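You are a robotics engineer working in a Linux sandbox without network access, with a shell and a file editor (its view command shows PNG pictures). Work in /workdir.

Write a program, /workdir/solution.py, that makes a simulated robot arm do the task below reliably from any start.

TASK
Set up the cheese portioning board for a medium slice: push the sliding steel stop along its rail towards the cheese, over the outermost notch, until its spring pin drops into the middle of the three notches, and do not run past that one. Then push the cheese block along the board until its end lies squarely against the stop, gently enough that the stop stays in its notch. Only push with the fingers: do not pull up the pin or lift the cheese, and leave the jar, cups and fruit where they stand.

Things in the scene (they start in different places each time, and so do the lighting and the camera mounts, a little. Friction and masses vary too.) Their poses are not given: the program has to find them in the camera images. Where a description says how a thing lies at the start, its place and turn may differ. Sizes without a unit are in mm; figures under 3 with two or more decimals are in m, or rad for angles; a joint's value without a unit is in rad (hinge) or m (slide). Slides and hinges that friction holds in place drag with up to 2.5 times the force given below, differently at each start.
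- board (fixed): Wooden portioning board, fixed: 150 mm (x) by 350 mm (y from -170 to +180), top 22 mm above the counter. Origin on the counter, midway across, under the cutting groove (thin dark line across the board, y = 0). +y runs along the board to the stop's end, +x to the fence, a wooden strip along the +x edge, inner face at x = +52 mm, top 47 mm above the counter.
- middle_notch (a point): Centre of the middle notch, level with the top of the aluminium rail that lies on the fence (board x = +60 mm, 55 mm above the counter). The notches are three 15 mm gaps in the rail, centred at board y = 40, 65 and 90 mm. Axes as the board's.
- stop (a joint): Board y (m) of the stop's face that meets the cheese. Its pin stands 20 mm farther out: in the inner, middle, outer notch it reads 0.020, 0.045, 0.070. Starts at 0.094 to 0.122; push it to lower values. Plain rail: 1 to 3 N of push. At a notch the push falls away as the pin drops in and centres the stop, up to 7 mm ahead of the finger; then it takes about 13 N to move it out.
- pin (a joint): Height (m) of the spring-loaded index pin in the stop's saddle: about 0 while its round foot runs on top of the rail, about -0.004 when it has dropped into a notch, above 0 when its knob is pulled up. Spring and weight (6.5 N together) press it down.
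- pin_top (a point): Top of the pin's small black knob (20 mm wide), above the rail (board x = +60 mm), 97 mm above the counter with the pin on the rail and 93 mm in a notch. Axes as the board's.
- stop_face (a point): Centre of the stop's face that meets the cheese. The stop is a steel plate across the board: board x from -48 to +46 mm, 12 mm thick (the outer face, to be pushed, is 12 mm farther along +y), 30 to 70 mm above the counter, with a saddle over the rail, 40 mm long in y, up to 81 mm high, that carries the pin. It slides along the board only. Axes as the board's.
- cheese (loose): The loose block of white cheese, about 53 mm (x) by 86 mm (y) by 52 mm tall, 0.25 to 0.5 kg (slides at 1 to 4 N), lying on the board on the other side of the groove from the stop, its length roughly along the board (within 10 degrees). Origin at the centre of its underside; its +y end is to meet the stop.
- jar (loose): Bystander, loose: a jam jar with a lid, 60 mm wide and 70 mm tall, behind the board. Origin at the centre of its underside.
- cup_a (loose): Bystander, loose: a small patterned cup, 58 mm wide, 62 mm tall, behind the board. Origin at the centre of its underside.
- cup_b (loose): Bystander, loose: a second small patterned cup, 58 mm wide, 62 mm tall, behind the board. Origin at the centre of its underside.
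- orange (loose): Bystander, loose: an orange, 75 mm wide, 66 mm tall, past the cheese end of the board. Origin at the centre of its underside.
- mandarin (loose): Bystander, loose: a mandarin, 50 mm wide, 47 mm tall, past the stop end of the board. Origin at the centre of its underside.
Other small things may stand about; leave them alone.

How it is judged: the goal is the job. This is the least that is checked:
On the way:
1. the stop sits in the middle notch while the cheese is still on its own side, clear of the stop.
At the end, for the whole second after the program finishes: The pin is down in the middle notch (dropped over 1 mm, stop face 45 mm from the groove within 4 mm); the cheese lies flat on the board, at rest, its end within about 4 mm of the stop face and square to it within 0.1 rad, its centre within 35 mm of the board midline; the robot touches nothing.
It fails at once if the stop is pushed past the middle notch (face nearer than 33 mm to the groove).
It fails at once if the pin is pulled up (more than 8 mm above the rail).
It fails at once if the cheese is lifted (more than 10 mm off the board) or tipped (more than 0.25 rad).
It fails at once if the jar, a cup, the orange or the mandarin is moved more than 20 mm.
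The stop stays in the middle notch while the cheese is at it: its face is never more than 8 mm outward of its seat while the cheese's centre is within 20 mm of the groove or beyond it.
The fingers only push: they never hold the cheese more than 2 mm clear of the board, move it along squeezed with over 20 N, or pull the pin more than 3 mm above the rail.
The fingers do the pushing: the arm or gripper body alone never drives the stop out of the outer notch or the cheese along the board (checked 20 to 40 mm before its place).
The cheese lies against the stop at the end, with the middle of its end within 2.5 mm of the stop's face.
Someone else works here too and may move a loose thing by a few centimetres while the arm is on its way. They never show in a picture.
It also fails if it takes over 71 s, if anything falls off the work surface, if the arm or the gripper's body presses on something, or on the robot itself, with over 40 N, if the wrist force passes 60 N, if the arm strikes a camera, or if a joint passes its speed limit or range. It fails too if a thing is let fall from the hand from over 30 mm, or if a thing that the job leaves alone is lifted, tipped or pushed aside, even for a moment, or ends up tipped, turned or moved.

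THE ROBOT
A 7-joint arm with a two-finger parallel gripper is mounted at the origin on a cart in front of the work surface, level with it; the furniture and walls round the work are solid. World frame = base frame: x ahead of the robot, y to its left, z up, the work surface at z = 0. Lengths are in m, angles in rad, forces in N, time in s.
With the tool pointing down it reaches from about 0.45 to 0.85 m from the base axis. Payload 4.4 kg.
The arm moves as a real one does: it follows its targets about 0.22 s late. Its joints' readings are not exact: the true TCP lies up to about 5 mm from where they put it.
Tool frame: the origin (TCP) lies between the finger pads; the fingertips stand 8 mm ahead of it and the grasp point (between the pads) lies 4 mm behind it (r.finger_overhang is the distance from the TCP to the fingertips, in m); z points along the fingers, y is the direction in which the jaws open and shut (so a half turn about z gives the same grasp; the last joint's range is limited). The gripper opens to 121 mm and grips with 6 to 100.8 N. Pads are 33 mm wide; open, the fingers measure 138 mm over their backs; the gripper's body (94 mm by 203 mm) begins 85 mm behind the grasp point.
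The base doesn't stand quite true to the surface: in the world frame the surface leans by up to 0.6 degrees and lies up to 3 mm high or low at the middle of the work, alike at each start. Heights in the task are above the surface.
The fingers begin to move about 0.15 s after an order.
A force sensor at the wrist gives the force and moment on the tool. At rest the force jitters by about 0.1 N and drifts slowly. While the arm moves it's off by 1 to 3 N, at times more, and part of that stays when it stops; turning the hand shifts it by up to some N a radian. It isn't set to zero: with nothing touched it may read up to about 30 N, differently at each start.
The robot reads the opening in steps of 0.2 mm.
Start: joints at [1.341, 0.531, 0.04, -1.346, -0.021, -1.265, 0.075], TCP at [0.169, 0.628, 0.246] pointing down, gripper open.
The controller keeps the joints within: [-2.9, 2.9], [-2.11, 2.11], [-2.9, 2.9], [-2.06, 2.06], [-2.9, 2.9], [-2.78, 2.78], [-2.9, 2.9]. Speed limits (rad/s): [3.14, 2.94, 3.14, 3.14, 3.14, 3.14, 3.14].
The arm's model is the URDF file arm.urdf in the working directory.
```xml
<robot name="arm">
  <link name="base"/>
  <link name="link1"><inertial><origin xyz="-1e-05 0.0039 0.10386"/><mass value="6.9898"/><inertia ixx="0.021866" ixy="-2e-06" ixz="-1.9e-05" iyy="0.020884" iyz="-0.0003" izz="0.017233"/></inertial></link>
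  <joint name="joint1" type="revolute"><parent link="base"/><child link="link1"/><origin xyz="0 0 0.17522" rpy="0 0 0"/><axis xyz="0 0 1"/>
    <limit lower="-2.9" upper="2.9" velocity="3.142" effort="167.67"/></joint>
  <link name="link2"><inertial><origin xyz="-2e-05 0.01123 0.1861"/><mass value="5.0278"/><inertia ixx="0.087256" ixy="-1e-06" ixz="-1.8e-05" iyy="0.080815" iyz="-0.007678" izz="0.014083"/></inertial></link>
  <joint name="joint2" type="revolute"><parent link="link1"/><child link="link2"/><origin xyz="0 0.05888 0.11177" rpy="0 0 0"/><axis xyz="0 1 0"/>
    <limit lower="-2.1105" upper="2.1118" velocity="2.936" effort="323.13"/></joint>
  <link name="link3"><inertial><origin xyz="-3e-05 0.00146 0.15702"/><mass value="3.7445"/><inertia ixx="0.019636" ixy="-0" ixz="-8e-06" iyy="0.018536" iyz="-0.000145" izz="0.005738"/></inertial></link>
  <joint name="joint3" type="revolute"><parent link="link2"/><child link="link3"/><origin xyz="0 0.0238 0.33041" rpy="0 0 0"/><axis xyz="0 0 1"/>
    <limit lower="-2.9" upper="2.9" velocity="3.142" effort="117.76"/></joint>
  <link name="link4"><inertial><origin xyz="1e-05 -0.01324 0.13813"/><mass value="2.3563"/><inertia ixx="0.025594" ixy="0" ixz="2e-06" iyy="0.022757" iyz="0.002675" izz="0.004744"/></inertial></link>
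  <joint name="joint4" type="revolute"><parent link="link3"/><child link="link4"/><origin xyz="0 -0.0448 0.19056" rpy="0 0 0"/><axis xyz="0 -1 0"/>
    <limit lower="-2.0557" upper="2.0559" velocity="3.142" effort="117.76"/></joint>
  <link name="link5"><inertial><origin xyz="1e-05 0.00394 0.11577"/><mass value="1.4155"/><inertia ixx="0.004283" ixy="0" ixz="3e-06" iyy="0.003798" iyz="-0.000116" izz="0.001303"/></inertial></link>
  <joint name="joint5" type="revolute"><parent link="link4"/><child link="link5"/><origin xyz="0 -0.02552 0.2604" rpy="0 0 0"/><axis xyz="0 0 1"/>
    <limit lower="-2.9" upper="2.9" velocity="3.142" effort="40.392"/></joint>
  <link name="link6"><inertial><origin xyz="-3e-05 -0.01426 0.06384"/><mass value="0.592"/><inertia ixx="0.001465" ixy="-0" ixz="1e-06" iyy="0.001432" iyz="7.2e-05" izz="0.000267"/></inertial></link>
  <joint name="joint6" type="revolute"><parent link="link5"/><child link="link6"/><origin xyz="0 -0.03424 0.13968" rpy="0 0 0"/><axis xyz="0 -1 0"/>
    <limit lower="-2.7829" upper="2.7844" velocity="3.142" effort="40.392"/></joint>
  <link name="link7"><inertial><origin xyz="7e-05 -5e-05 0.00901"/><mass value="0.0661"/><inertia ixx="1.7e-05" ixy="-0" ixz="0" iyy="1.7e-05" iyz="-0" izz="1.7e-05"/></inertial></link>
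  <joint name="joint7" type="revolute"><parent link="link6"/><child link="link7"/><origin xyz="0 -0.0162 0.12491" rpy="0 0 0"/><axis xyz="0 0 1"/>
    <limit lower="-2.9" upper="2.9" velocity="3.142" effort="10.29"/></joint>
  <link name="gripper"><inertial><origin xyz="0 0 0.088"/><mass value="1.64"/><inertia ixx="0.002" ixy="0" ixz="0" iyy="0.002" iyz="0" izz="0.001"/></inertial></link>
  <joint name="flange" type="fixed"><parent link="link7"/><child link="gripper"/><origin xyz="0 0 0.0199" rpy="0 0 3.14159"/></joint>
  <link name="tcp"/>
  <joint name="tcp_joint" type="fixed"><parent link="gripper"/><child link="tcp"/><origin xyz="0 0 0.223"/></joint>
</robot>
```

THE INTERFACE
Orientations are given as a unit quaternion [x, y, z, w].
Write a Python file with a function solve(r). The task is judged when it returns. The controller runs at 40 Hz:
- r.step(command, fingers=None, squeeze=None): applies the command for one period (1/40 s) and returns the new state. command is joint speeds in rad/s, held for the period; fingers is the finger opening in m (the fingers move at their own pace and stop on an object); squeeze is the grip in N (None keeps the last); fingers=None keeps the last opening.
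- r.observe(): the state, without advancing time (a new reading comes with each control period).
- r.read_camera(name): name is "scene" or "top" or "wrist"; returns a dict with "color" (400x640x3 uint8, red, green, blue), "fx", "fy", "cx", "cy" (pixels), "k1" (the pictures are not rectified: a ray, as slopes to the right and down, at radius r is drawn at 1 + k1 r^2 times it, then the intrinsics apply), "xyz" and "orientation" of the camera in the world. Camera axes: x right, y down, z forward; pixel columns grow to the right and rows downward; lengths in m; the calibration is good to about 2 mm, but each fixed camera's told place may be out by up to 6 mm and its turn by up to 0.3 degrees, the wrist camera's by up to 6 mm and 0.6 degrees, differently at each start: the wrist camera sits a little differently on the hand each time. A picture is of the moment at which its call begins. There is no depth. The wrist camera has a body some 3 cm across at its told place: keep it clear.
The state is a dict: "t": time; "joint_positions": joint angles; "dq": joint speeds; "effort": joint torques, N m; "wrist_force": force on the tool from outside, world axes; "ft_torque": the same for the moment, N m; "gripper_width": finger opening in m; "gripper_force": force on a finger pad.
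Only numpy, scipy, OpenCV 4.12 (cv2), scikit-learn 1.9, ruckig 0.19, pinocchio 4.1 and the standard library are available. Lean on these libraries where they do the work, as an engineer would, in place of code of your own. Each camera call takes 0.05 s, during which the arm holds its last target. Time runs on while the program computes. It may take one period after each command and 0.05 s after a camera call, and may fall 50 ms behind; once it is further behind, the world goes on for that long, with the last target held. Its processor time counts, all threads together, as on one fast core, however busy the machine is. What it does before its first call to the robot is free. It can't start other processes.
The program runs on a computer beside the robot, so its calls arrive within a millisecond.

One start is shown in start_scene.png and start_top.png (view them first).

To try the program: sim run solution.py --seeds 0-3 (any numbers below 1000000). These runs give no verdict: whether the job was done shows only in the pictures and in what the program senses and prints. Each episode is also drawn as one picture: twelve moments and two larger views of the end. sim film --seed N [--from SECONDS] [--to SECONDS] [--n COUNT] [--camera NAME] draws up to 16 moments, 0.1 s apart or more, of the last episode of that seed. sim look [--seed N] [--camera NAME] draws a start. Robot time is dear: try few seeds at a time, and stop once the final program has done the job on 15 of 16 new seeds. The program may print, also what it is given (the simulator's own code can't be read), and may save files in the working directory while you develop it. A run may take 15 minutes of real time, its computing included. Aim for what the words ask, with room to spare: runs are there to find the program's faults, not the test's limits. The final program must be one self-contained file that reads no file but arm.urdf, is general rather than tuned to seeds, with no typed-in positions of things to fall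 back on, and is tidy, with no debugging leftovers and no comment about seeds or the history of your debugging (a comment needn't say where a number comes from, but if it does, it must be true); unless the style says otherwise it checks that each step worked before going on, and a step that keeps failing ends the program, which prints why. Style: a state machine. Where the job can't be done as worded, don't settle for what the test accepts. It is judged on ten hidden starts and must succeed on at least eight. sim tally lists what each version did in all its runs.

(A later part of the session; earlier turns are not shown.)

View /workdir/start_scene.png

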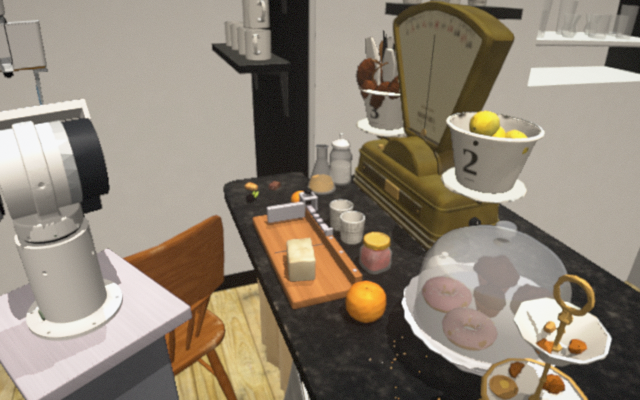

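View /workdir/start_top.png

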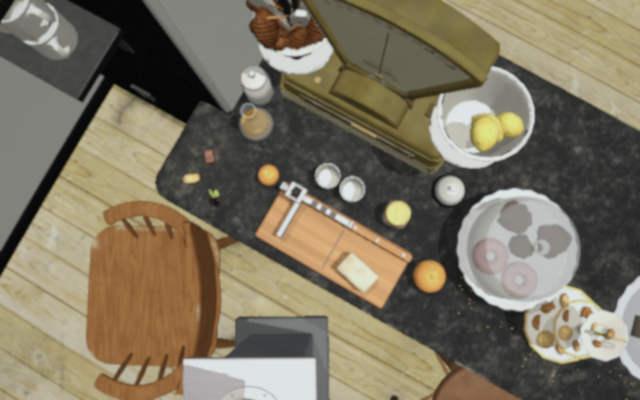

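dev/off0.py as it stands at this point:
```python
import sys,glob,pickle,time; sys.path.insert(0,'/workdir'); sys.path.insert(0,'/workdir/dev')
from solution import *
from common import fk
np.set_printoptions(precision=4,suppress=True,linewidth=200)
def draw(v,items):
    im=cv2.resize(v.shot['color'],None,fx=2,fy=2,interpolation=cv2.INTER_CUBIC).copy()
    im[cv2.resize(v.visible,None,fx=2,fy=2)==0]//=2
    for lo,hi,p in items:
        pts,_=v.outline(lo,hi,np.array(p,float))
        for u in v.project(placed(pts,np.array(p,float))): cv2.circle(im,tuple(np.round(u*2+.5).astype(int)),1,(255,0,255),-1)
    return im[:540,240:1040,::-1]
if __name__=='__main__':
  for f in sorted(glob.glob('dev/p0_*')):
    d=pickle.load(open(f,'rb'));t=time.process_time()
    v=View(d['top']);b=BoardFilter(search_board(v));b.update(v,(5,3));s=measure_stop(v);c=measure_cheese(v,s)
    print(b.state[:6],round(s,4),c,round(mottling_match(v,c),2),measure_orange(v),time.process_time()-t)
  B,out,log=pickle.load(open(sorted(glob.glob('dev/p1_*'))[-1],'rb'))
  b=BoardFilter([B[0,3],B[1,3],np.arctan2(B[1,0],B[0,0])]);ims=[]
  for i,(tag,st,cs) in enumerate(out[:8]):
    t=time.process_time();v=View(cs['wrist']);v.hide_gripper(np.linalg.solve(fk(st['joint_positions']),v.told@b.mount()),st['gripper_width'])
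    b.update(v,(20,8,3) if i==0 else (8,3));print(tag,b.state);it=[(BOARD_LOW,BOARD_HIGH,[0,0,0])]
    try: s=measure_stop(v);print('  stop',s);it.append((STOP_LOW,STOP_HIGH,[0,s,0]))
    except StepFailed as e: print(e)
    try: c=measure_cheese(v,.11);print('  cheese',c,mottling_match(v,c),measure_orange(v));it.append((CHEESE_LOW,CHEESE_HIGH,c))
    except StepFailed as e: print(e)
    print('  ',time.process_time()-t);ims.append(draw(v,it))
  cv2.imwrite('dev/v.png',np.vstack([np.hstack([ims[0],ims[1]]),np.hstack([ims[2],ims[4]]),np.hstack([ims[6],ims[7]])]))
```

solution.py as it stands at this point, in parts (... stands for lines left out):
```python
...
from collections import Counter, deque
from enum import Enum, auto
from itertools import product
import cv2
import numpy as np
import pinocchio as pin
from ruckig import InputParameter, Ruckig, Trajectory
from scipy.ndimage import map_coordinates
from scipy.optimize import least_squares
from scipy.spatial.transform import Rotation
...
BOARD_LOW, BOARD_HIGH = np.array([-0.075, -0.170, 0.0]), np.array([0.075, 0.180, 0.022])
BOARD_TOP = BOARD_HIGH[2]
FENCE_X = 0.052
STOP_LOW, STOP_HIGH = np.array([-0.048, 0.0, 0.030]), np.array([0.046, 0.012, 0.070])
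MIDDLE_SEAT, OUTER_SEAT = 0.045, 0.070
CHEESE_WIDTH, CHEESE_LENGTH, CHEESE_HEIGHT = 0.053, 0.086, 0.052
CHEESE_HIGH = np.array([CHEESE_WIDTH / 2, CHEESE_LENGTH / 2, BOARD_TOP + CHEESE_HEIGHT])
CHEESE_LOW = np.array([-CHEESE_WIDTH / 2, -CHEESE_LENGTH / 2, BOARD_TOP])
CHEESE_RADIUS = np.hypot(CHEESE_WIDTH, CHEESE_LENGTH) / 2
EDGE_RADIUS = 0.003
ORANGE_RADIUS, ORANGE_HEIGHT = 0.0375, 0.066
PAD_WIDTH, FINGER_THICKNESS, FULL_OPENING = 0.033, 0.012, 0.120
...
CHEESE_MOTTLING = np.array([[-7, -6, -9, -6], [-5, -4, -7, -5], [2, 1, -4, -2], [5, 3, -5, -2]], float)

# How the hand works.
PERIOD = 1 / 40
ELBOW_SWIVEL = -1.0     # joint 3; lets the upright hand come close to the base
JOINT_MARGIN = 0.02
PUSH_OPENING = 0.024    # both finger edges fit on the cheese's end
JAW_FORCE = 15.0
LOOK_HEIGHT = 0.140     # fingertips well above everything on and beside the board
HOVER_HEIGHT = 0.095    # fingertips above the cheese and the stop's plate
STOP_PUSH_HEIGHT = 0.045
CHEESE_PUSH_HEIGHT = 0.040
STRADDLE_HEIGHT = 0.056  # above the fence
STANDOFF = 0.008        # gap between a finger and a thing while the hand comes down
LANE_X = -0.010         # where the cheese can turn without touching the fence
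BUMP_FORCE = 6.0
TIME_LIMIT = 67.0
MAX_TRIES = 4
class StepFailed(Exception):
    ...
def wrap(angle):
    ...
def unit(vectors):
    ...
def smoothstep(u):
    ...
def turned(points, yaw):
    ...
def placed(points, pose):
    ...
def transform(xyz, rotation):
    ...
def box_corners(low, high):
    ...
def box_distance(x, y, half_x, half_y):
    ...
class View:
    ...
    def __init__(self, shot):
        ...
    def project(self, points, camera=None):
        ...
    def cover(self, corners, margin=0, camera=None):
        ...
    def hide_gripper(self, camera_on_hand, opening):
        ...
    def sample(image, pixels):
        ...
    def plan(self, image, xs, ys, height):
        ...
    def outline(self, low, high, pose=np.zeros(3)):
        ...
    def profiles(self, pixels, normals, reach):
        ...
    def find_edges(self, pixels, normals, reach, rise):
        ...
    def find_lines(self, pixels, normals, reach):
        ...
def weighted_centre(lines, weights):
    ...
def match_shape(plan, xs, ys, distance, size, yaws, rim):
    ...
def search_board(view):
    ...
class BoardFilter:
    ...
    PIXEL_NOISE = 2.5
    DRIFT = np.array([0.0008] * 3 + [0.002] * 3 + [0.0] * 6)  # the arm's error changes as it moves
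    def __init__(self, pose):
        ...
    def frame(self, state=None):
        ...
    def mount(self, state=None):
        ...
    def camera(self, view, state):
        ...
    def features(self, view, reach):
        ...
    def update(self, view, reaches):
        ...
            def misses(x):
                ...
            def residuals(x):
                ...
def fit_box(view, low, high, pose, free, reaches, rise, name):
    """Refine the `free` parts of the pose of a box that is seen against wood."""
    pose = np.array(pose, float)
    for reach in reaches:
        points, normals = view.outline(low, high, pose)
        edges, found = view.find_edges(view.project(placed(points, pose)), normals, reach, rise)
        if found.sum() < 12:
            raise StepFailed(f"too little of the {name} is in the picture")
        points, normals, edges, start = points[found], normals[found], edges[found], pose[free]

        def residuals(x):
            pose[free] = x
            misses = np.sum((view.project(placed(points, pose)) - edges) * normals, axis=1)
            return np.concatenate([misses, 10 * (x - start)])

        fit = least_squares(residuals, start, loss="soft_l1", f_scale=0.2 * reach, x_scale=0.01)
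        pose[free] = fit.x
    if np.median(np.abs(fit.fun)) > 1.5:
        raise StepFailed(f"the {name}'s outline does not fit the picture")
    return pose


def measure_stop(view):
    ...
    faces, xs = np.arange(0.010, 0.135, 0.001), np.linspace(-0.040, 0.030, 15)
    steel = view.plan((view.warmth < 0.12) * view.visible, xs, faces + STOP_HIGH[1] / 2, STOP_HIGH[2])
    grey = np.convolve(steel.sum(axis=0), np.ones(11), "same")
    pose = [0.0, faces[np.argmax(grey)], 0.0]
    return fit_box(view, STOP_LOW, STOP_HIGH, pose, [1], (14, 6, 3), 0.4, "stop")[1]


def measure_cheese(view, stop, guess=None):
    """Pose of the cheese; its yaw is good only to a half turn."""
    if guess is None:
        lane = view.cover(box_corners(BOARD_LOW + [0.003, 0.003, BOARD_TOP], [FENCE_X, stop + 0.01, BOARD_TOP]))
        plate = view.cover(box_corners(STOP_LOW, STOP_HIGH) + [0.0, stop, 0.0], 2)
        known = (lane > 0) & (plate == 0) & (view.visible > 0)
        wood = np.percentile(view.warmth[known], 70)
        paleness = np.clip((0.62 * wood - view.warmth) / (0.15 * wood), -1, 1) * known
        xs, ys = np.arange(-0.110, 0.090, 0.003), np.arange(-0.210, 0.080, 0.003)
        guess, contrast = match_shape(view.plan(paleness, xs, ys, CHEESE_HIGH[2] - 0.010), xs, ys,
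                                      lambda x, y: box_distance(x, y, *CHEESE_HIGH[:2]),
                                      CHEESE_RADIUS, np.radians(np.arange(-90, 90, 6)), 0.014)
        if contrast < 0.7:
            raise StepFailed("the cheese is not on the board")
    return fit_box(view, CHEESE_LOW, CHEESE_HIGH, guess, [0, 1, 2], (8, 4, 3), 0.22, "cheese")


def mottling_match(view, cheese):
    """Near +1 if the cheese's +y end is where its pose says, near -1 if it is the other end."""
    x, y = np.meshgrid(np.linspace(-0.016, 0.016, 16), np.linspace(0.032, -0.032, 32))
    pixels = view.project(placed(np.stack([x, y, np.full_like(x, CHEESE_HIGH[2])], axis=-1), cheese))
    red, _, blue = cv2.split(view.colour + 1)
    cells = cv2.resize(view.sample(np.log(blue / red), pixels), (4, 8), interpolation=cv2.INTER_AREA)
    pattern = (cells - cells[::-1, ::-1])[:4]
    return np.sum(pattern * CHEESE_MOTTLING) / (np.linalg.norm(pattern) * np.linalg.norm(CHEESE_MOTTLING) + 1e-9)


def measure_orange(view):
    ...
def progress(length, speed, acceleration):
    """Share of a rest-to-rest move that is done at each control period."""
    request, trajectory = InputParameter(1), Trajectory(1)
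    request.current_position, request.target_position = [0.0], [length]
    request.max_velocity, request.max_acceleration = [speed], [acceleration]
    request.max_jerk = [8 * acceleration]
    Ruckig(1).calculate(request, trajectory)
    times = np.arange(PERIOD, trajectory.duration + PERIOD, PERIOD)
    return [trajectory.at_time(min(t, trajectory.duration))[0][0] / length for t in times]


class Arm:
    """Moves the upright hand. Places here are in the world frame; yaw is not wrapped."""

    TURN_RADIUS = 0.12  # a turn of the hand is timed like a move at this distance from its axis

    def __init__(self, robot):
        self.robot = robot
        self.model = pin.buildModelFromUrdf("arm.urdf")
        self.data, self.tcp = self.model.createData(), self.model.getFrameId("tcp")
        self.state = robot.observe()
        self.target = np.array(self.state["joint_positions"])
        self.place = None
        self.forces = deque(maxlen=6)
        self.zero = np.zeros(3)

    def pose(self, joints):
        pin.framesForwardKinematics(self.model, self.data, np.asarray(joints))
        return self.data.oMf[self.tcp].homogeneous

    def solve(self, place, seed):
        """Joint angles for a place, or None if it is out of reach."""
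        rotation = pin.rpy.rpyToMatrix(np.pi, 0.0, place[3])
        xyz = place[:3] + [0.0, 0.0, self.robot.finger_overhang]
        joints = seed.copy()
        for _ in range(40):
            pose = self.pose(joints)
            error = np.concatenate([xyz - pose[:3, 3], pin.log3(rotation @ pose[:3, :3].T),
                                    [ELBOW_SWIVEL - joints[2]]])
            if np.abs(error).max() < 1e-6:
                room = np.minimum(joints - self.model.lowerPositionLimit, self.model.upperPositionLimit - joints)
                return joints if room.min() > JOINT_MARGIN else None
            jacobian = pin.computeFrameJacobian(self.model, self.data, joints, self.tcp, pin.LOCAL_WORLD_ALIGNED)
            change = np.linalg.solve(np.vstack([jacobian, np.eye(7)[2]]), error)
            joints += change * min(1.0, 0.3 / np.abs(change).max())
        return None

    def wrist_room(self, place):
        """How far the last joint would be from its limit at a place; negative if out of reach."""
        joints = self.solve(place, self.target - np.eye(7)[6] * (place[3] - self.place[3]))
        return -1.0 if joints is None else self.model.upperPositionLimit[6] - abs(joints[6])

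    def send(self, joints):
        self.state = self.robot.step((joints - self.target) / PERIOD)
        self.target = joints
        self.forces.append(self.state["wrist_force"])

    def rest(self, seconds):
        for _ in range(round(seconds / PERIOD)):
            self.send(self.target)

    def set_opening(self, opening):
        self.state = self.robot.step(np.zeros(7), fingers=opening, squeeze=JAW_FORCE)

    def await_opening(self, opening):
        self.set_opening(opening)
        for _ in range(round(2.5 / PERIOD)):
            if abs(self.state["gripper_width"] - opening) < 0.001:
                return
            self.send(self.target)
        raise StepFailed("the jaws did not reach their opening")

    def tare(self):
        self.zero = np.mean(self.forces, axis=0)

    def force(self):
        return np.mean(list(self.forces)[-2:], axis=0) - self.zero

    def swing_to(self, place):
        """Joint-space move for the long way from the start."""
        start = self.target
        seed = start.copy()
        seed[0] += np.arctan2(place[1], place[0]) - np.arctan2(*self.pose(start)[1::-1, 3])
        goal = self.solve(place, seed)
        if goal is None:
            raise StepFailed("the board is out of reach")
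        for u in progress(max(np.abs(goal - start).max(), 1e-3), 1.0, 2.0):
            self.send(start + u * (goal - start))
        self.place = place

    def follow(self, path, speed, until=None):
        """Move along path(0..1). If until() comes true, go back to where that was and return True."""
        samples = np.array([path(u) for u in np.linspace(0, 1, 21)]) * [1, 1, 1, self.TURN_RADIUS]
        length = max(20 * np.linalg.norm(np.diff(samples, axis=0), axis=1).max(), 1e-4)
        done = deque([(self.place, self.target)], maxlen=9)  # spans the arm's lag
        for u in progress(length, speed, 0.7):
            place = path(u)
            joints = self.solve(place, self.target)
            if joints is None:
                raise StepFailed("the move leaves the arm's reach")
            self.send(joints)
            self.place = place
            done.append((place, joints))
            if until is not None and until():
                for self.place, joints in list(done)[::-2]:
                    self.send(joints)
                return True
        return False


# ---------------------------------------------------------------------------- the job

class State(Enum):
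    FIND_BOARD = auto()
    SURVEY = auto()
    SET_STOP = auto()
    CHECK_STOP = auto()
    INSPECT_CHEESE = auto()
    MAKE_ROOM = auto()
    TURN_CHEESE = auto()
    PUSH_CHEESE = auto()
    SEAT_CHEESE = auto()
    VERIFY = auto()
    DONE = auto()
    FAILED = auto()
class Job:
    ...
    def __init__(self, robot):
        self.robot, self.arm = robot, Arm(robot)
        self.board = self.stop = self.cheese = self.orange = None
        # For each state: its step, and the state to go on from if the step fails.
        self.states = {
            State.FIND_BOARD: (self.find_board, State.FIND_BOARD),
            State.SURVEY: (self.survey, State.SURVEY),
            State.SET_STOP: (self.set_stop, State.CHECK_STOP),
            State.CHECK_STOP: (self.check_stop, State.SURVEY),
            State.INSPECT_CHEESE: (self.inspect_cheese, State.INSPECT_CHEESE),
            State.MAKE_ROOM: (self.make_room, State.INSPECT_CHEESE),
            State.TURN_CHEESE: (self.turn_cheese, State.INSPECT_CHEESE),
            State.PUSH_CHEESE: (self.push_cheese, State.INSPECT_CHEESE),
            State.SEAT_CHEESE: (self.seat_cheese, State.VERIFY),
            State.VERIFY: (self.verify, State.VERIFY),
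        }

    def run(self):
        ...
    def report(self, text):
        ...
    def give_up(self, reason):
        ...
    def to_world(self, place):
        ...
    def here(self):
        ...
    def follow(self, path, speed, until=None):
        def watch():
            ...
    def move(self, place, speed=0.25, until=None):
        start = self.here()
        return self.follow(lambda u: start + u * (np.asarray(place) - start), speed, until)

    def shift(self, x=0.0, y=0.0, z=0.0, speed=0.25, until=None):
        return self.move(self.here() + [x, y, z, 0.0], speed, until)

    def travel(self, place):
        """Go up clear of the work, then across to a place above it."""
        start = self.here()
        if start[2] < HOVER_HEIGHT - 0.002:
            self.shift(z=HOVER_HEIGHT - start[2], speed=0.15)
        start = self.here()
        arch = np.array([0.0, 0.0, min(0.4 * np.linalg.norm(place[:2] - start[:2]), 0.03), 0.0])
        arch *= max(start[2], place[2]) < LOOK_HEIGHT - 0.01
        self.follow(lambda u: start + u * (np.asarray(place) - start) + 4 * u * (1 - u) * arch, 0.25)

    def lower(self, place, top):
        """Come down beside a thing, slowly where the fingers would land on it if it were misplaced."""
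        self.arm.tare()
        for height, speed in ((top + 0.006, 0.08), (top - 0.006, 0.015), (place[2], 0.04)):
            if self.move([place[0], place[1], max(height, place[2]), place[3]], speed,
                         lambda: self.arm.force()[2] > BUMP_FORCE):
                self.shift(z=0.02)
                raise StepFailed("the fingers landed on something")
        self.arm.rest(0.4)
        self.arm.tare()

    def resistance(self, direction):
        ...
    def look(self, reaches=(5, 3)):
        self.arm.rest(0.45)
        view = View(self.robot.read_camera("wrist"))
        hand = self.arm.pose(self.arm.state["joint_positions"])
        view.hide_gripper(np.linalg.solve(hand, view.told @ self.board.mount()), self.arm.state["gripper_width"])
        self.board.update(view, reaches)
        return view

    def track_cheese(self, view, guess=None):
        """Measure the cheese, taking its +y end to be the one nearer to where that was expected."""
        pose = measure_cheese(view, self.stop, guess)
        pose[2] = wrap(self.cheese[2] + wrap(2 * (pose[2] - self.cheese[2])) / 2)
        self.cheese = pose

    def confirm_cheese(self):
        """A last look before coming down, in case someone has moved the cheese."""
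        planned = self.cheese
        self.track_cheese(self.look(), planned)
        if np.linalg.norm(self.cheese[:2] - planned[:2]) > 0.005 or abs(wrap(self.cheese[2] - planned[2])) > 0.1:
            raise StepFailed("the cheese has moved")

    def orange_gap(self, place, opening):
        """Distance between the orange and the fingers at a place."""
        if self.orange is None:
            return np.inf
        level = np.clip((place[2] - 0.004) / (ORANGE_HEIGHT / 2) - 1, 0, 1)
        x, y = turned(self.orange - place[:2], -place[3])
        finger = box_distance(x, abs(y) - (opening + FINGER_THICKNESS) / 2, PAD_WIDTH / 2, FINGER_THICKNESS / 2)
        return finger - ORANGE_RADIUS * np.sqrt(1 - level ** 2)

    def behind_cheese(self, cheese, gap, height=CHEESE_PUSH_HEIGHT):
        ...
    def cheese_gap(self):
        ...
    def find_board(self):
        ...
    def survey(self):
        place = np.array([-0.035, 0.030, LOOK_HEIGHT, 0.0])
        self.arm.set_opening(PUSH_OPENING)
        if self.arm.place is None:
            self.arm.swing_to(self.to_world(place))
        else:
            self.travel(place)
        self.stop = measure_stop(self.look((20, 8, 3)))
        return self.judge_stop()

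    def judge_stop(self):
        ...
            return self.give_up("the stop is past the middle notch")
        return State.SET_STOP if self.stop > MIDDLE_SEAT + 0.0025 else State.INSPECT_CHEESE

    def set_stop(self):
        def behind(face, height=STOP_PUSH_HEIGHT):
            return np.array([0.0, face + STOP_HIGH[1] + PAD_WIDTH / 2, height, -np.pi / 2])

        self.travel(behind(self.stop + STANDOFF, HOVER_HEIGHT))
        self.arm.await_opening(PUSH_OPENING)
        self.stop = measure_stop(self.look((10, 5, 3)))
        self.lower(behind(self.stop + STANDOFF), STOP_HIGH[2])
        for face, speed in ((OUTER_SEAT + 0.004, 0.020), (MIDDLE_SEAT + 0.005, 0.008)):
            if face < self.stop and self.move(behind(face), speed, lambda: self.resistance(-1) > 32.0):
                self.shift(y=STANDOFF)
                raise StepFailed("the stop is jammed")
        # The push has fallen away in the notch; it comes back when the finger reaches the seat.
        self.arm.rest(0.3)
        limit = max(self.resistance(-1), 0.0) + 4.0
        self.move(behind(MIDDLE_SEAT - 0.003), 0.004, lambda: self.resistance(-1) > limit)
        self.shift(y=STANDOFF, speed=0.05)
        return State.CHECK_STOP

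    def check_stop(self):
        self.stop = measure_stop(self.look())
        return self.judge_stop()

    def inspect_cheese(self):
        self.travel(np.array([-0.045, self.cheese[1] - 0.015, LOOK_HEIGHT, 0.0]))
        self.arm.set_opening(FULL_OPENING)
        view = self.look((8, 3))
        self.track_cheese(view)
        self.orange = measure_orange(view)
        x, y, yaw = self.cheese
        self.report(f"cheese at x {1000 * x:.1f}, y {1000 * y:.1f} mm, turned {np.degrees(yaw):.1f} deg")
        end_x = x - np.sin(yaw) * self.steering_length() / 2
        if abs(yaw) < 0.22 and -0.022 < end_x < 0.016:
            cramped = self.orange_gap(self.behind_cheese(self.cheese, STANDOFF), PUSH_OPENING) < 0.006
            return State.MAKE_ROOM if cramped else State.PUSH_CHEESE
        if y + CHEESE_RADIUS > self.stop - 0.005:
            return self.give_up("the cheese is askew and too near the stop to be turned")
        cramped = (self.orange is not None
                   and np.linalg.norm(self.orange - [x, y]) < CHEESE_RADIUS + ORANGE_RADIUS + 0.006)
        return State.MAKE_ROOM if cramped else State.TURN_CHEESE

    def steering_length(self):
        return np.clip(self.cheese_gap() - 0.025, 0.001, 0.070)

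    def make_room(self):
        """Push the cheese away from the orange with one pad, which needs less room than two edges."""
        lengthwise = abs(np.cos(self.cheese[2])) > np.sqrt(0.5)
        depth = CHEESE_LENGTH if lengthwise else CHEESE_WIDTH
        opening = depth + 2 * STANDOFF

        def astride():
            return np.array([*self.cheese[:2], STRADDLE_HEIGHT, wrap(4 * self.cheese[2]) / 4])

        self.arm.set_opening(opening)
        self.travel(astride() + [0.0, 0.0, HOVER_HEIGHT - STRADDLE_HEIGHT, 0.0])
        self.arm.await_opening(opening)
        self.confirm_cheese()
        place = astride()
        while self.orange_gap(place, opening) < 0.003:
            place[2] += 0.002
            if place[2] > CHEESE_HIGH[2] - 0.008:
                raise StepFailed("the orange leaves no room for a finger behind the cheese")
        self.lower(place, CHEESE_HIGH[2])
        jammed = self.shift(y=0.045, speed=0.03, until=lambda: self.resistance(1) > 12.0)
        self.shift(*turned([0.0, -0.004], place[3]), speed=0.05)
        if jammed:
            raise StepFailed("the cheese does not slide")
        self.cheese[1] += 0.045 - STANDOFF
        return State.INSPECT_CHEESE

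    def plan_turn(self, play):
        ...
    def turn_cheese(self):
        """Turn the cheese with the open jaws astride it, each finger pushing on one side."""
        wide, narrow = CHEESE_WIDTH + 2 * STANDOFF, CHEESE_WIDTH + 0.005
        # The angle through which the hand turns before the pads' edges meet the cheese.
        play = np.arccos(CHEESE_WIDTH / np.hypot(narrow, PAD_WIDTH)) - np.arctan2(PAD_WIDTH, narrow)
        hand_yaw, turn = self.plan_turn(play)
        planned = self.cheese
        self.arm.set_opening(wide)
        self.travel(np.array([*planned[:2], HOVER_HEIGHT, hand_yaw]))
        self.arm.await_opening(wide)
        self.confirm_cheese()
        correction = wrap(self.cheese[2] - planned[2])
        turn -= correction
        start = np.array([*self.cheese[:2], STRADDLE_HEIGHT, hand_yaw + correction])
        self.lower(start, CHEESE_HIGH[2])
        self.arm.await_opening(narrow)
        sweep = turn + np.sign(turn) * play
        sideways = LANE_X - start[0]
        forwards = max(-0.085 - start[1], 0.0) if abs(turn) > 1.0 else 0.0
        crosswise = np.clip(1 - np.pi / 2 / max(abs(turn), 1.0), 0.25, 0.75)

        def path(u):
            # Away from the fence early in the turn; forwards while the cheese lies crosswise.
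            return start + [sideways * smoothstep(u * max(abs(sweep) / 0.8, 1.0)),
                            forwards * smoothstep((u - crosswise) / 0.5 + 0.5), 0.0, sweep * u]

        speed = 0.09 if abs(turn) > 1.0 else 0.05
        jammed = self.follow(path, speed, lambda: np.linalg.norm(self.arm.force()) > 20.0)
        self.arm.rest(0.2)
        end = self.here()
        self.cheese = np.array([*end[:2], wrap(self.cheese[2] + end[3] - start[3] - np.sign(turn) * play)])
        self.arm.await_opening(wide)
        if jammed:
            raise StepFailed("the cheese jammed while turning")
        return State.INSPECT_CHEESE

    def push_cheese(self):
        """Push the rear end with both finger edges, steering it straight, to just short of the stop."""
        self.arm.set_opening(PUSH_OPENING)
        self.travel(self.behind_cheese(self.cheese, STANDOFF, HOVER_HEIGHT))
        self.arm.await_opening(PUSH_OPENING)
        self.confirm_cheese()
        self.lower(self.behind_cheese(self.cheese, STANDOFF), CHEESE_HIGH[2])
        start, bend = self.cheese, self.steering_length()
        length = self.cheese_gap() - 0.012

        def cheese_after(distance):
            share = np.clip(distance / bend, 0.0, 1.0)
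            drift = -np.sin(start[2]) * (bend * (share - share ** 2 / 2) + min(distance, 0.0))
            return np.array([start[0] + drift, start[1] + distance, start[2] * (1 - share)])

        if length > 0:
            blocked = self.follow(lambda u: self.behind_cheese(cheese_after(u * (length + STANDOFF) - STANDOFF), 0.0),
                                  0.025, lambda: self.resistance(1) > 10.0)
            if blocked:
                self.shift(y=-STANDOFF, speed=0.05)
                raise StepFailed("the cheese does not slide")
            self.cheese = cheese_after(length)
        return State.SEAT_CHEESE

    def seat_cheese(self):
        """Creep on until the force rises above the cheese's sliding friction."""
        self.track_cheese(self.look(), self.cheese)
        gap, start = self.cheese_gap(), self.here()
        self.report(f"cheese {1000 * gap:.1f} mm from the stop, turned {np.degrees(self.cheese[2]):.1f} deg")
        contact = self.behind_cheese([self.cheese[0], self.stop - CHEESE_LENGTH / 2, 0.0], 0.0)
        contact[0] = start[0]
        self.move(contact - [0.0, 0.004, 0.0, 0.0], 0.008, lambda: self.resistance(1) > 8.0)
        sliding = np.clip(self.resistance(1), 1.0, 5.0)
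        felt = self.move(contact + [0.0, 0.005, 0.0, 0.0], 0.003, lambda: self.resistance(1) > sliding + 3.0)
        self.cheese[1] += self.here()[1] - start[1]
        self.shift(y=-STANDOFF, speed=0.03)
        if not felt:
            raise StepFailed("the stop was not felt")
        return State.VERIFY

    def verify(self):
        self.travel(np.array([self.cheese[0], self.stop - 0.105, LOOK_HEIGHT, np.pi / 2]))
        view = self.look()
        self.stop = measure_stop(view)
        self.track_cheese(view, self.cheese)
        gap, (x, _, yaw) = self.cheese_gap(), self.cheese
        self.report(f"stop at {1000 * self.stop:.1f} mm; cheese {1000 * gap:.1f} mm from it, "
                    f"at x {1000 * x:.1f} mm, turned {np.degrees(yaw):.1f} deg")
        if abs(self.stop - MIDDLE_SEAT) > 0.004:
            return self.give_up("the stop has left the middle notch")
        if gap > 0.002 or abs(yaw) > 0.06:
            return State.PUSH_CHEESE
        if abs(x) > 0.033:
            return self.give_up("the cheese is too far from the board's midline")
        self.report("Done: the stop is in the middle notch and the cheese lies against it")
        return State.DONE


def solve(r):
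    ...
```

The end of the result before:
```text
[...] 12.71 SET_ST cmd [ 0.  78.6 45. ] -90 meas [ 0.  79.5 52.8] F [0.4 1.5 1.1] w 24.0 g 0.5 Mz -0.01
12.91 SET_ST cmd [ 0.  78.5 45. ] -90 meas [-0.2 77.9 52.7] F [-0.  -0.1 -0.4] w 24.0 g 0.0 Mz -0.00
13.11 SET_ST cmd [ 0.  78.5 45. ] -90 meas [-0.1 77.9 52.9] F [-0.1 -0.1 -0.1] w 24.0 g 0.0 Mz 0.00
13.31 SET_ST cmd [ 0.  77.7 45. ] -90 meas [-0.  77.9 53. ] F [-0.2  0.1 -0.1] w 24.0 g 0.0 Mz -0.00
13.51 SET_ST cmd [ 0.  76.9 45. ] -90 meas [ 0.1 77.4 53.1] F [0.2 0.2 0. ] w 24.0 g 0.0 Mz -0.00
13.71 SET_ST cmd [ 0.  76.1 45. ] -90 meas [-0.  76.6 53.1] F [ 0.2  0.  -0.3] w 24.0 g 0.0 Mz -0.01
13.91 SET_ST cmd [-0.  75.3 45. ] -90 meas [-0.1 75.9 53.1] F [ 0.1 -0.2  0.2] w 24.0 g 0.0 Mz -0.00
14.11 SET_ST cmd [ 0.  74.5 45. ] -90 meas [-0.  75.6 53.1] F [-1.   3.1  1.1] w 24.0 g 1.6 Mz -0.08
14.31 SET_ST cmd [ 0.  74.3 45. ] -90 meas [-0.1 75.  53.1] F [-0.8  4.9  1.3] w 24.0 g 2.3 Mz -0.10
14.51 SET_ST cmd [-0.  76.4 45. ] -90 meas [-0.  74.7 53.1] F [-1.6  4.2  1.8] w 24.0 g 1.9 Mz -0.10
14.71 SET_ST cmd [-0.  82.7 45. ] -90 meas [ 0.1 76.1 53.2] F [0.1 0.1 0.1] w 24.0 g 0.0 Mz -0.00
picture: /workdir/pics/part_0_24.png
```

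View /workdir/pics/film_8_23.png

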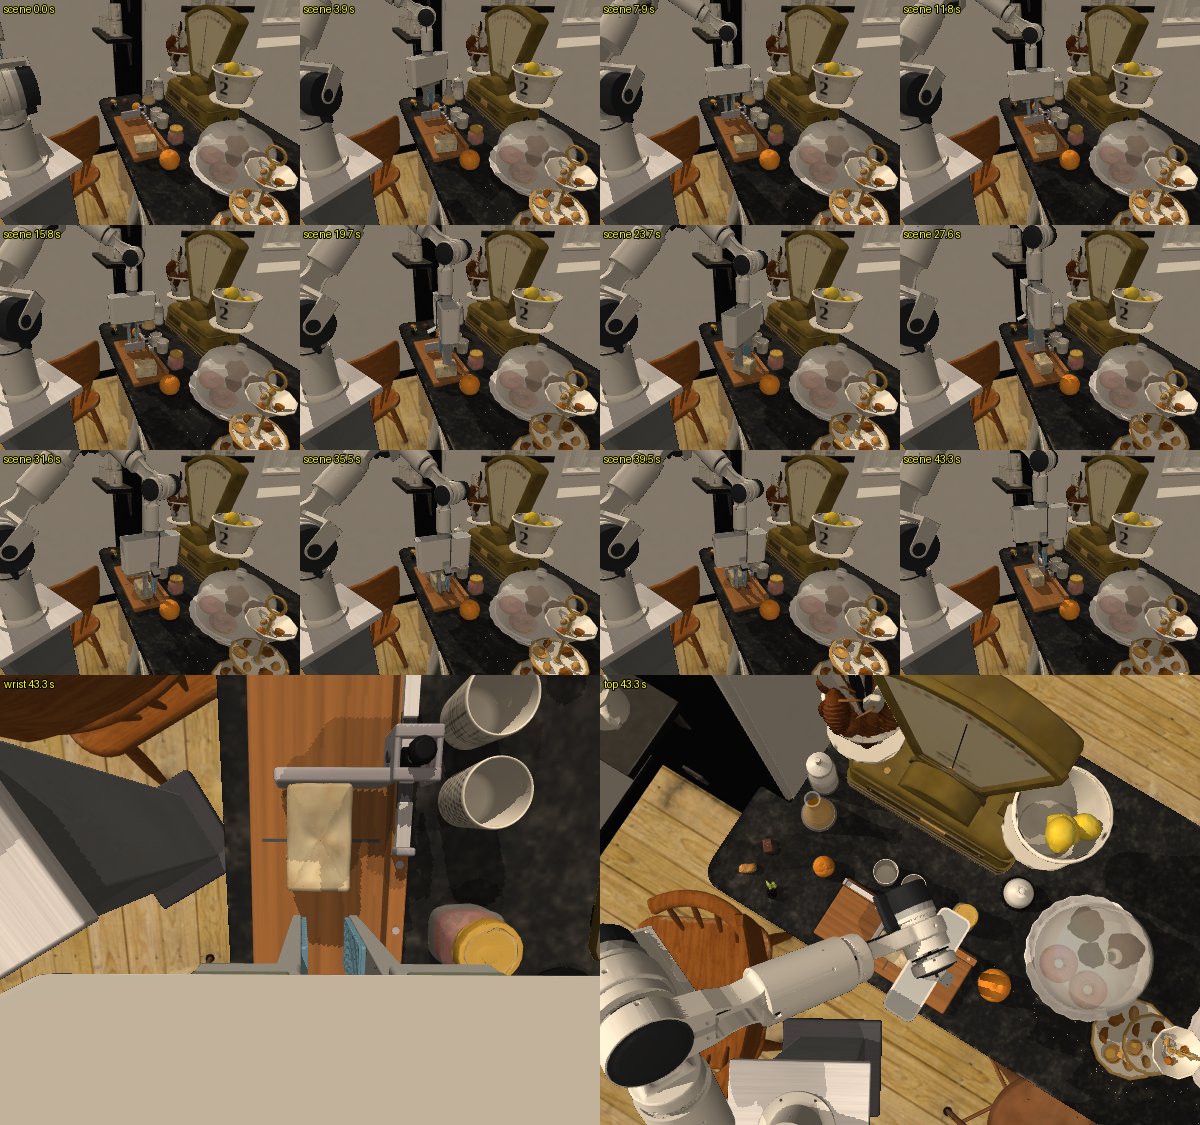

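```bash
cd /workdir; python - <<'E'
s=open('solution.py').read()
def rep(a,b,n=1):
    global s
    assert s.count(a)>=1,a
    s=s.replace(a,b)
def block(a,b,new):
    global s
    i=s.index(a);j=s.index(b,i);s=s[:i]+new+s[j:]
rep("HOVER_HEIGHT = 0.095    # fingertips above the cheese and the stop's plate","HOVER_HEIGHT = 0.110    # fingertips above the pin's knob, the highest thing on the board")
rep("LOOK_HEIGHT = 0.140     # fingertips well above everything on and beside the board","LOOK_HEIGHT = 0.140")
rep('''    if np.median(np.abs(fit.fun)) > 1.5:
        raise''','''    # Every free direction must be pinned down by several edge points (a point gives about 1 px per mm).
    shifts = [k for k, part in enumerate(free) if part < 2]
    if np.linalg.svd(fit.jac[:, shifts], compute_uv=False).min() < 1000 or np.median(np.abs(fit.fun)) > 1.5:
        raise''')
block("def measure_cheese","def mottling_match",'''def measure_cheese(view, stop):
    """Pose of the cheese; its yaw is good only to a half turn."""
    lane = view.cover(box_corners(BOARD_LOW + [0.003, 0.003, BOARD_TOP], [FENCE_X, BOARD_HIGH[1], BOARD_TOP]))
    plate = view.cover(box_corners(STOP_LOW, STOP_HIGH) + [0.0, stop, 0.0], 2)
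    known = (lane > 0) & (plate == 0) & (view.visible > 0)
    wood = np.percentile(view.warmth[known], 75)
    paleness = np.clip((0.62 * wood - view.warmth) / (0.15 * wood), -1, 1) * known
    xs, ys = np.arange(-0.110, 0.090, 0.003), np.arange(-0.210, 0.080, 0.003)
    pose, contrast = match_shape(view.plan(paleness, xs, ys, CHEESE_HIGH[2] - 0.005), xs, ys,
                                 lambda x, y: box_distance(x, y, *CHEESE_HIGH[:2]),
                                 CHEESE_RADIUS, np.radians(np.arange(-90, 90, 6)), 0.014)
    if contrast < 0.5:
        raise StepFailed("the cheese is not to be seen on the board")
    return fit_box(view, CHEESE_LOW, CHEESE_HIGH, pose, [0, 1, 2], (12, 6, 3), 0.22, "cheese")


''')
block("    def travel(self","    def lower(self",'''    def travel(self, place, opening):
        """Go up clear of the work, then across to a place above it, setting the jaws on the way."""
        rise = HOVER_HEIGHT - self.here()[2]
        if rise > 0.002:
            self.shift(z=rise, speed=0.15)
        self.arm.set_opening(opening)
        self.move(place)
        self.arm.await_opening(opening)

''')
block("    def track_cheese","    def orange_gap",'''    def track_cheese(self, view):
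        """Measure the cheese, taking its +y end to be the one nearer to where that was expected."""
        pose = measure_cheese(view, self.stop)
        pose[2] = wrap(self.cheese[2] + wrap(2 * (pose[2] - self.cheese[2])) / 2)
        self.cheese = pose

    def confirm_cheese(self):
        """Check that the cheese is where it is expected: it may have slipped, or been moved by someone."""
        expected = self.cheese
        self.track_cheese(self.look())
        if np.linalg.norm(self.cheese[:2] - expected[:2]) > 0.006 or abs(wrap(self.cheese[2] - expected[2])) > 0.1:
            raise StepFailed("the cheese is not where it was expected")

''')
rep('''        self.arm.set_opening(PUSH_OPENING)
        if self.arm.place is None:
            self.arm.swing_to(self.to_world(place))
        else:
            self.travel(place)
''','''        if self.arm.place is None:
            self.arm.swing_to(self.to_world(place))
        else:
            self.travel(place, FULL_OPENING)
''')
rep('''        self.travel(behind(self.stop + STANDOFF, HOVER_HEIGHT))
        self.arm.await_opening(PUSH_OPENING)
''','''        self.travel(behind(self.stop + STANDOFF, HOVER_HEIGHT), PUSH_OPENING)
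''')
rep("> 32.0","> 36.0")
block("    def inspect_cheese","    def steering_length",'''    def inspect_cheese(self):
        self.travel(np.array([-0.050, self.cheese[1] - 0.015, LOOK_HEIGHT, 0.0]), FULL_OPENING)
        view = self.look((8, 3))
        self.track_cheese(view)
        if mottling_match(view, self.cheese) < -0.8:
            self.cheese[2] = wrap(self.cheese[2] + np.pi)
        self.orange = measure_orange(view)
        x, y, yaw = self.cheese
        self.report(f"cheese at x {1000 * x:.1f}, y {1000 * y:.1f} mm, turned {np.degrees(yaw):.1f} deg")
        behind = self.behind_cheese(self.cheese, STANDOFF)
        fence_gap = FENCE_X - behind[0] - PUSH_OPENING / 2 - FINGER_THICKNESS - PAD_WIDTH / 2 * abs(np.sin(yaw))
        final_x = x - np.sin(yaw) * self.steering_length() / 2
        if abs(yaw) < 0.22 and -0.022 < final_x < 0.016 and fence_gap > 0.005:
            return State.MAKE_ROOM if self.orange_gap(behind, PUSH_OPENING) < 0.006 else State.PUSH_CHEESE
        if y + CHEESE_RADIUS > self.stop - 0.005:
            return self.give_up("the cheese is askew and too near the stop to be turned")
        cramped = (self.orange is not None
                   and np.linalg.norm(self.orange - [x, y]) < CHEESE_RADIUS + ORANGE_RADIUS + 0.006)
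        return State.MAKE_ROOM if cramped else State.TURN_CHEESE

''')
rep('''        self.arm.set_opening(opening)
        self.travel(astride() + [0.0, 0.0, HOVER_HEIGHT - STRADDLE_HEIGHT, 0.0])
        self.arm.await_opening(opening)
''','''        self.travel(astride() + [0.0, 0.0, HOVER_HEIGHT - STRADDLE_HEIGHT, 0.0], opening)
''')
rep('''        self.arm.set_opening(wide)
        self.travel(np.array([*planned[:2], HOVER_HEIGHT, hand_yaw]))
        self.arm.await_opening(wide)
''','''        self.travel(np.array([*planned[:2], HOVER_HEIGHT, hand_yaw]), wide)
''')
rep('''        self.arm.set_opening(PUSH_OPENING)
        self.travel(self.behind_cheese(self.cheese, STANDOFF, HOVER_HEIGHT))
        self.arm.await_opening(PUSH_OPENING)
        self.confirm_cheese()
        self.lower(self.behind_cheese(self.cheese, STANDOFF), CHEESE_HIGH[2])
''','''        self.travel(self.behind_cheese(self.cheese, STANDOFF, HOVER_HEIGHT), PUSH_OPENING)
        self.confirm_cheese()
        self.lower(self.behind_cheese(self.cheese, STANDOFF), CHEESE_HIGH[2])
        self.confirm_cheese()
        self.move(self.behind_cheese(self.cheese, STANDOFF / 2), 0.03, lambda: self.resistance(1) > 10.0)
''')
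block("        if length > 0:","    def verify",'''        if length > 0:
            lead = STANDOFF / 2
            blocked = self.follow(lambda u: self.behind_cheese(cheese_after(u * (length + lead) - lead), 0.0),
                                  0.025, lambda: self.resistance(1) > 10.0)
            if blocked:
                self.shift(y=-STANDOFF, speed=0.05)
                raise StepFailed("the cheese does not slide")
            self.cheese, self.sliding = cheese_after(length), self.resistance(1)
        return State.SEAT_CHEESE

    def seat_cheese(self):
        """Creep on until the force rises above the cheese's sliding friction."""
        try:
            self.confirm_cheese()
            self.report(f"cheese {1000 * self.cheese_gap():.1f} mm from the stop, "
                        f"turned {np.degrees(self.cheese[2]):.1f} deg")
            seated = np.array([self.cheese[0], self.stop - CHEESE_LENGTH / 2, 0.0])
            contact = self.behind_cheese(seated, 0.0)
            contact[0] = self.here()[0]
            self.move(contact - [0.0, 0.004, 0.0, 0.0], 0.008, lambda: self.resistance(1) > 8.0)
            limit = np.clip(max(self.sliding, self.resistance(1)), 1.0, 5.0) + 3.0
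            self.cheese = seated
            if not self.move(contact + [0.0, 0.005, 0.0, 0.0], 0.003, lambda: self.resistance(1) > limit):
                raise StepFailed("the stop was not felt")
        finally:
            self.shift(y=-STANDOFF, speed=0.03)
        return State.VERIFY

''')
rep("self.travel(np.array([self.cheese[0], self.stop - 0.105, LOOK_HEIGHT, np.pi / 2]))","self.travel(np.array([self.cheese[0], self.stop - 0.105, LOOK_HEIGHT, np.pi / 2]), PUSH_OPENING)")
rep("self.track_cheese(view, self.cheese)","self.track_cheese(view)")
rep("        if gap > 0.002 or abs(yaw) > 0.06:\n            return State.PUSH_CHEESE","        if gap > 0.001 or abs(yaw) > 0.06:\n            return State.INSPECT_CHEESE")
rep("State.SEAT_CHEESE: (self.seat_cheese, State.VERIFY)","State.SEAT_CHEESE: (self.seat_cheese, State.VERIFY)")
rep("        self.board = self.stop = self.cheese = self.orange = None\n","        self.board = self.stop = self.cheese = self.orange = None\n        self.sliding = 0.0\n")
open('solution.py','w').write(s)
E
cat > dev/replay.py <<'E'
import sys,glob,pickle,time; sys.path.insert(0,'/workdir'); sys.path.insert(0,'/workdir/dev')
from off0 import *
import solution as S
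cv2.setNumThreads(1)
ms=S.match_shape;last={}
def m2(*a):
    r=ms(*a);last['c']=r[1];return r
S.match_shape=m2
ls=S.least_squares
def l2(*a,**k):
    r=ls(*a,**k);last['f']=r;return r
S.least_squares=l2
for f in sys.argv[1:]:
    log,shots=pickle.load(open(f,'rb'));print(f);ims=[]
    for tag,n,st,c,exp in shots:
        if tag=='END':continue
        v=View(c)
        if n=='top':
            b=BoardFilter(search_board(v));cb=last['c'];b.update(v,(5,3));first=True;nb=BoardFilter(b.state[[0,1,3]])
        else:
            b=nb;v.hide_gripper(np.linalg.solve(fk(st['joint_positions']),v.told@b.mount()),st['gripper_width'])
            try:b.update(v,(20,8,3) if first else (8,3))
            except StepFailed as e:print(e);continue
            first=False
        o='%-7s %5.1f B %s n%3d med%.2f'%(tag[:7],st['t'],(b.state[:4]*1e3).round(1),len(last['f'].fun)-12,np.median(abs(last['f'].fun))*2.5);it=[(BOARD_LOW,BOARD_HIGH,[0,0,0])]
        if tag in('FIND_BOARD','SURVEY','SET_STOP','CHECK_STOP','VERIFY'):
            try:s=measure_stop(v);o+=' stop %.1f n%d med%.2f'%(s*1e3,len(last['f'].fun),np.median(abs(last['f'].fun)));it.append((STOP_LOW,STOP_HIGH,[0,s,0]))
            except StepFailed as e:o+=str(e)
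        if tag not in('SURVEY','SET_STOP','CHECK_STOP'):
            try:
                p=measure_cheese(v,s);F=last['f'];o+=' ch %.1f %.1f %.1f c%.2f n%d sv%d med%.2f m%.2f'%(p[0]*1e3,p[1]*1e3,np.degrees(p[2]),last['c'],len(F.fun),np.linalg.svd(F.jac[:,:2])[1].min(),np.median(abs(F.fun)),mottling_match(v,p));it.append((CHEESE_LOW,CHEESE_HIGH,p))
            except StepFailed as e:o+=' '+str(e)+' c%.2f'%last['c']
        if tag in('INSPECT_CHEESE','FIND_BOARD'):o+=' orange %s c%.2f'%(measure_orange(v),last['c'])
        print(o);ims.append(cv2.resize(draw(v,it),None,fx=.6,fy=.6,interpolation=cv2.INTER_AREA))
    while len(ims)%4:ims.append(ims[0]*0)
    cv2.imwrite('dev/v.png',np.vstack([np.hstack(ims[i:i+4]) for i in range(0,len(ims),4)]))
E
python dev/replay.py dev/r_*
```

View /workdir/pics/part_0_24.png

```text
dev/r_36451765.pkl
FIND_BO   0.0 B [ 413.5 -213.8    1.  -536.2] n161 med0.08 stop 115.5 n55 med0.34 ch -14.0 -125.1 82.0 c1.77 n85 sv1666 med0.52 m0.99 orange [ 0.042 -0.232] c1.49
SURVEY    2.8 B [ 407.1 -210.5    2.1 -543.9] n 92 med0.11 stop 114.8 n60 med0.13
SET_STO   4.7 B [ 408.3 -210.4    2.2 -543.1] n 75 med0.08 stop 114.5 n60 med0.14
CHECK_S  15.3 B [ 409.1 -210.5    2.1 -541. ] n 69 med0.11 stop 45.6 n48 med0.27
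INSPECT  18.2 B [ 410.  -209.4    2.8 -539.8] n147 med0.13 ch -14.5 -124.0 81.3 c1.46 n57 sv2545 med1.16 m-0.29 orange [ 0.042 -0.238] c1.25
TURN_CH  19.7 B [ 410.1 -209.4    3.3 -539.4] n 44 med0.14 ch -14.6 -124.8 80.6 c1.16 n67 sv3952 med0.61 m-0.52
INSPECT  27.9 B [ 409.7 -209.6    2.8 -539. ] n141 med0.12 ch -12.5 -90.3 2.2 c1.90 n85 sv3921 med0.51 m0.63 orange [ 0.042 -0.23 ] c1.17
PUSH_CH  30.0 B [ 412.  -209.4    2.6 -539.2] n 76 med0.17 ch -11.4 -90.6 2.3 c1.86 n63 sv2078 med1.40 m0.96
SEAT_CH  36.9 B [ 411.8 -210.1    2.7 -539.8] n 52 med0.11 ch -12.8 -9.5 -0.2 c1.38 n50 sv3016 med1.41 m0.94
VERIFY   41.8 B [ 411.  -210.     2.8 -539.4] n 71 med0.11 stop 45.4 n44 med0.09 ch -12.2 13.7 -0.2 c1.52 n45 sv2091 med1.10 m0.20
dev/r_37971772.pkl
FIND_BO   0.0 B [ 407.8 -209.     0.3 -568.7] n154 med0.05 stop 115.5 n52 med0.51 ch -15.2 -65.2 -19.9 c1.80 n85 sv1517 med0.64 m-0.98 orange [ 0.052 -0.24 ] c1.48
SURVEY    2.6 B [ 415.5 -214.1   -0.6 -570.5] n131 med0.11 stop 114.5 n60 med0.19
SET_STO   4.6 B [ 408.7 -217.    -0.3 -571.4] n 74 med0.12 stop 114.4 n60 med0.75
CHECK_S  15.2 B [ 409.1 -216.7   -0.3 -571.3] n 65 med0.14 stop 45.1 n48 med0.24
INSPECT  17.9 B [ 409.4 -215.5   -0.2 -570.5] n129 med0.12 ch -17.3 -64.0 -21.0 c1.71 n82 sv1819 med0.55 m-0.97 orange [ 0.05  -0.236] c1.23
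TURN_CH  19.7 B [ 410.5 -215.9   -0.4 -572.6] n 66 med0.11 ch -16.4 -65.8 -23.8 c1.12 n63 sv4108 med0.70 m0.12
INSPECT  29.4 B [ 410.1 -215.4   -0.4 -571.9] n130 med0.14 ch -11.7 -68.6 2.4 c1.90 n85 sv1411 med0.56 m0.97 orange [ 0.05  -0.236] c1.22
PUSH_CH  31.3 B [ 411.3 -215.    -0.3 -571.9] n 75 med0.15 ch -10.3 -69.3 2.2 c1.82 n63 sv2035 med1.42 m-0.70
SEAT_CH  37.3 B [ 411.2 -215.6   -0.3 -573. ] n 48 med0.22 the cheese's outline does not fit the picture c1.49
VERIFY   42.3 B [ 410.5 -215.6   -0.3 -572.6] n 66 med0.12 stop 45.3 n44 med0.23 ch -11.0 13.4 -0.1 c1.55 n47 sv1981 med1.13 m-0.38
dev/r_38121651.pkl
FIND_BO   0.0 B [ 471.6 -148.7    0.6 -646.4] n161 med0.07 stop 109.4 n52 med0.58 ch 11.4 -91.8 4.0 c1.80 n85 sv1597 med0.78 m0.97 orange [ 0.04 -0.24] c1.67
SURVEY    2.6 B [ 461.9 -147.9    0.6 -647.2] n116 med0.13 stop 107.9 n59 med0.13
SET_STO   4.5 B [ 463.1 -149.6    0.6 -648.4] n 78 med0.10 stop 108.2 n60 med0.26
CHECK_S  14.9 B [ 463.3 -149.1    0.7 -649.1] n 69 med0.14 stop 45.0 n48 med0.22
INSPECT  17.9 B [ 463.5 -148.3    1.6 -649.5] n139 med0.09 ch 9.9 -92.1 1.2 c1.87 n63 sv2886 med0.83 m0.90 orange [ 0.04 -0.24] c1.43
PUSH_CH  19.8 B [ 465.4 -148.1    1.8 -649.8] n 82 med0.19 ch 10.0 -92.3 1.4 c1.69 n63 sv3366 med0.96 m-0.52
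SEAT_CH  26.7 B [ 465.6 -149.1    1.6 -651.7] n 53 med0.18 ch 8.5 -10.1 0.5 c1.20 n49 sv3624 med1.23 m-0.53
VERIFY   31.7 B [ 464.6 -148.7    1.6 -651.1] n 72 med0.15 stop 44.7 n45 med0.14 ch 8.6 12.8 0.2 c1.41 n47 sv2349 med0.98 m0.65
```

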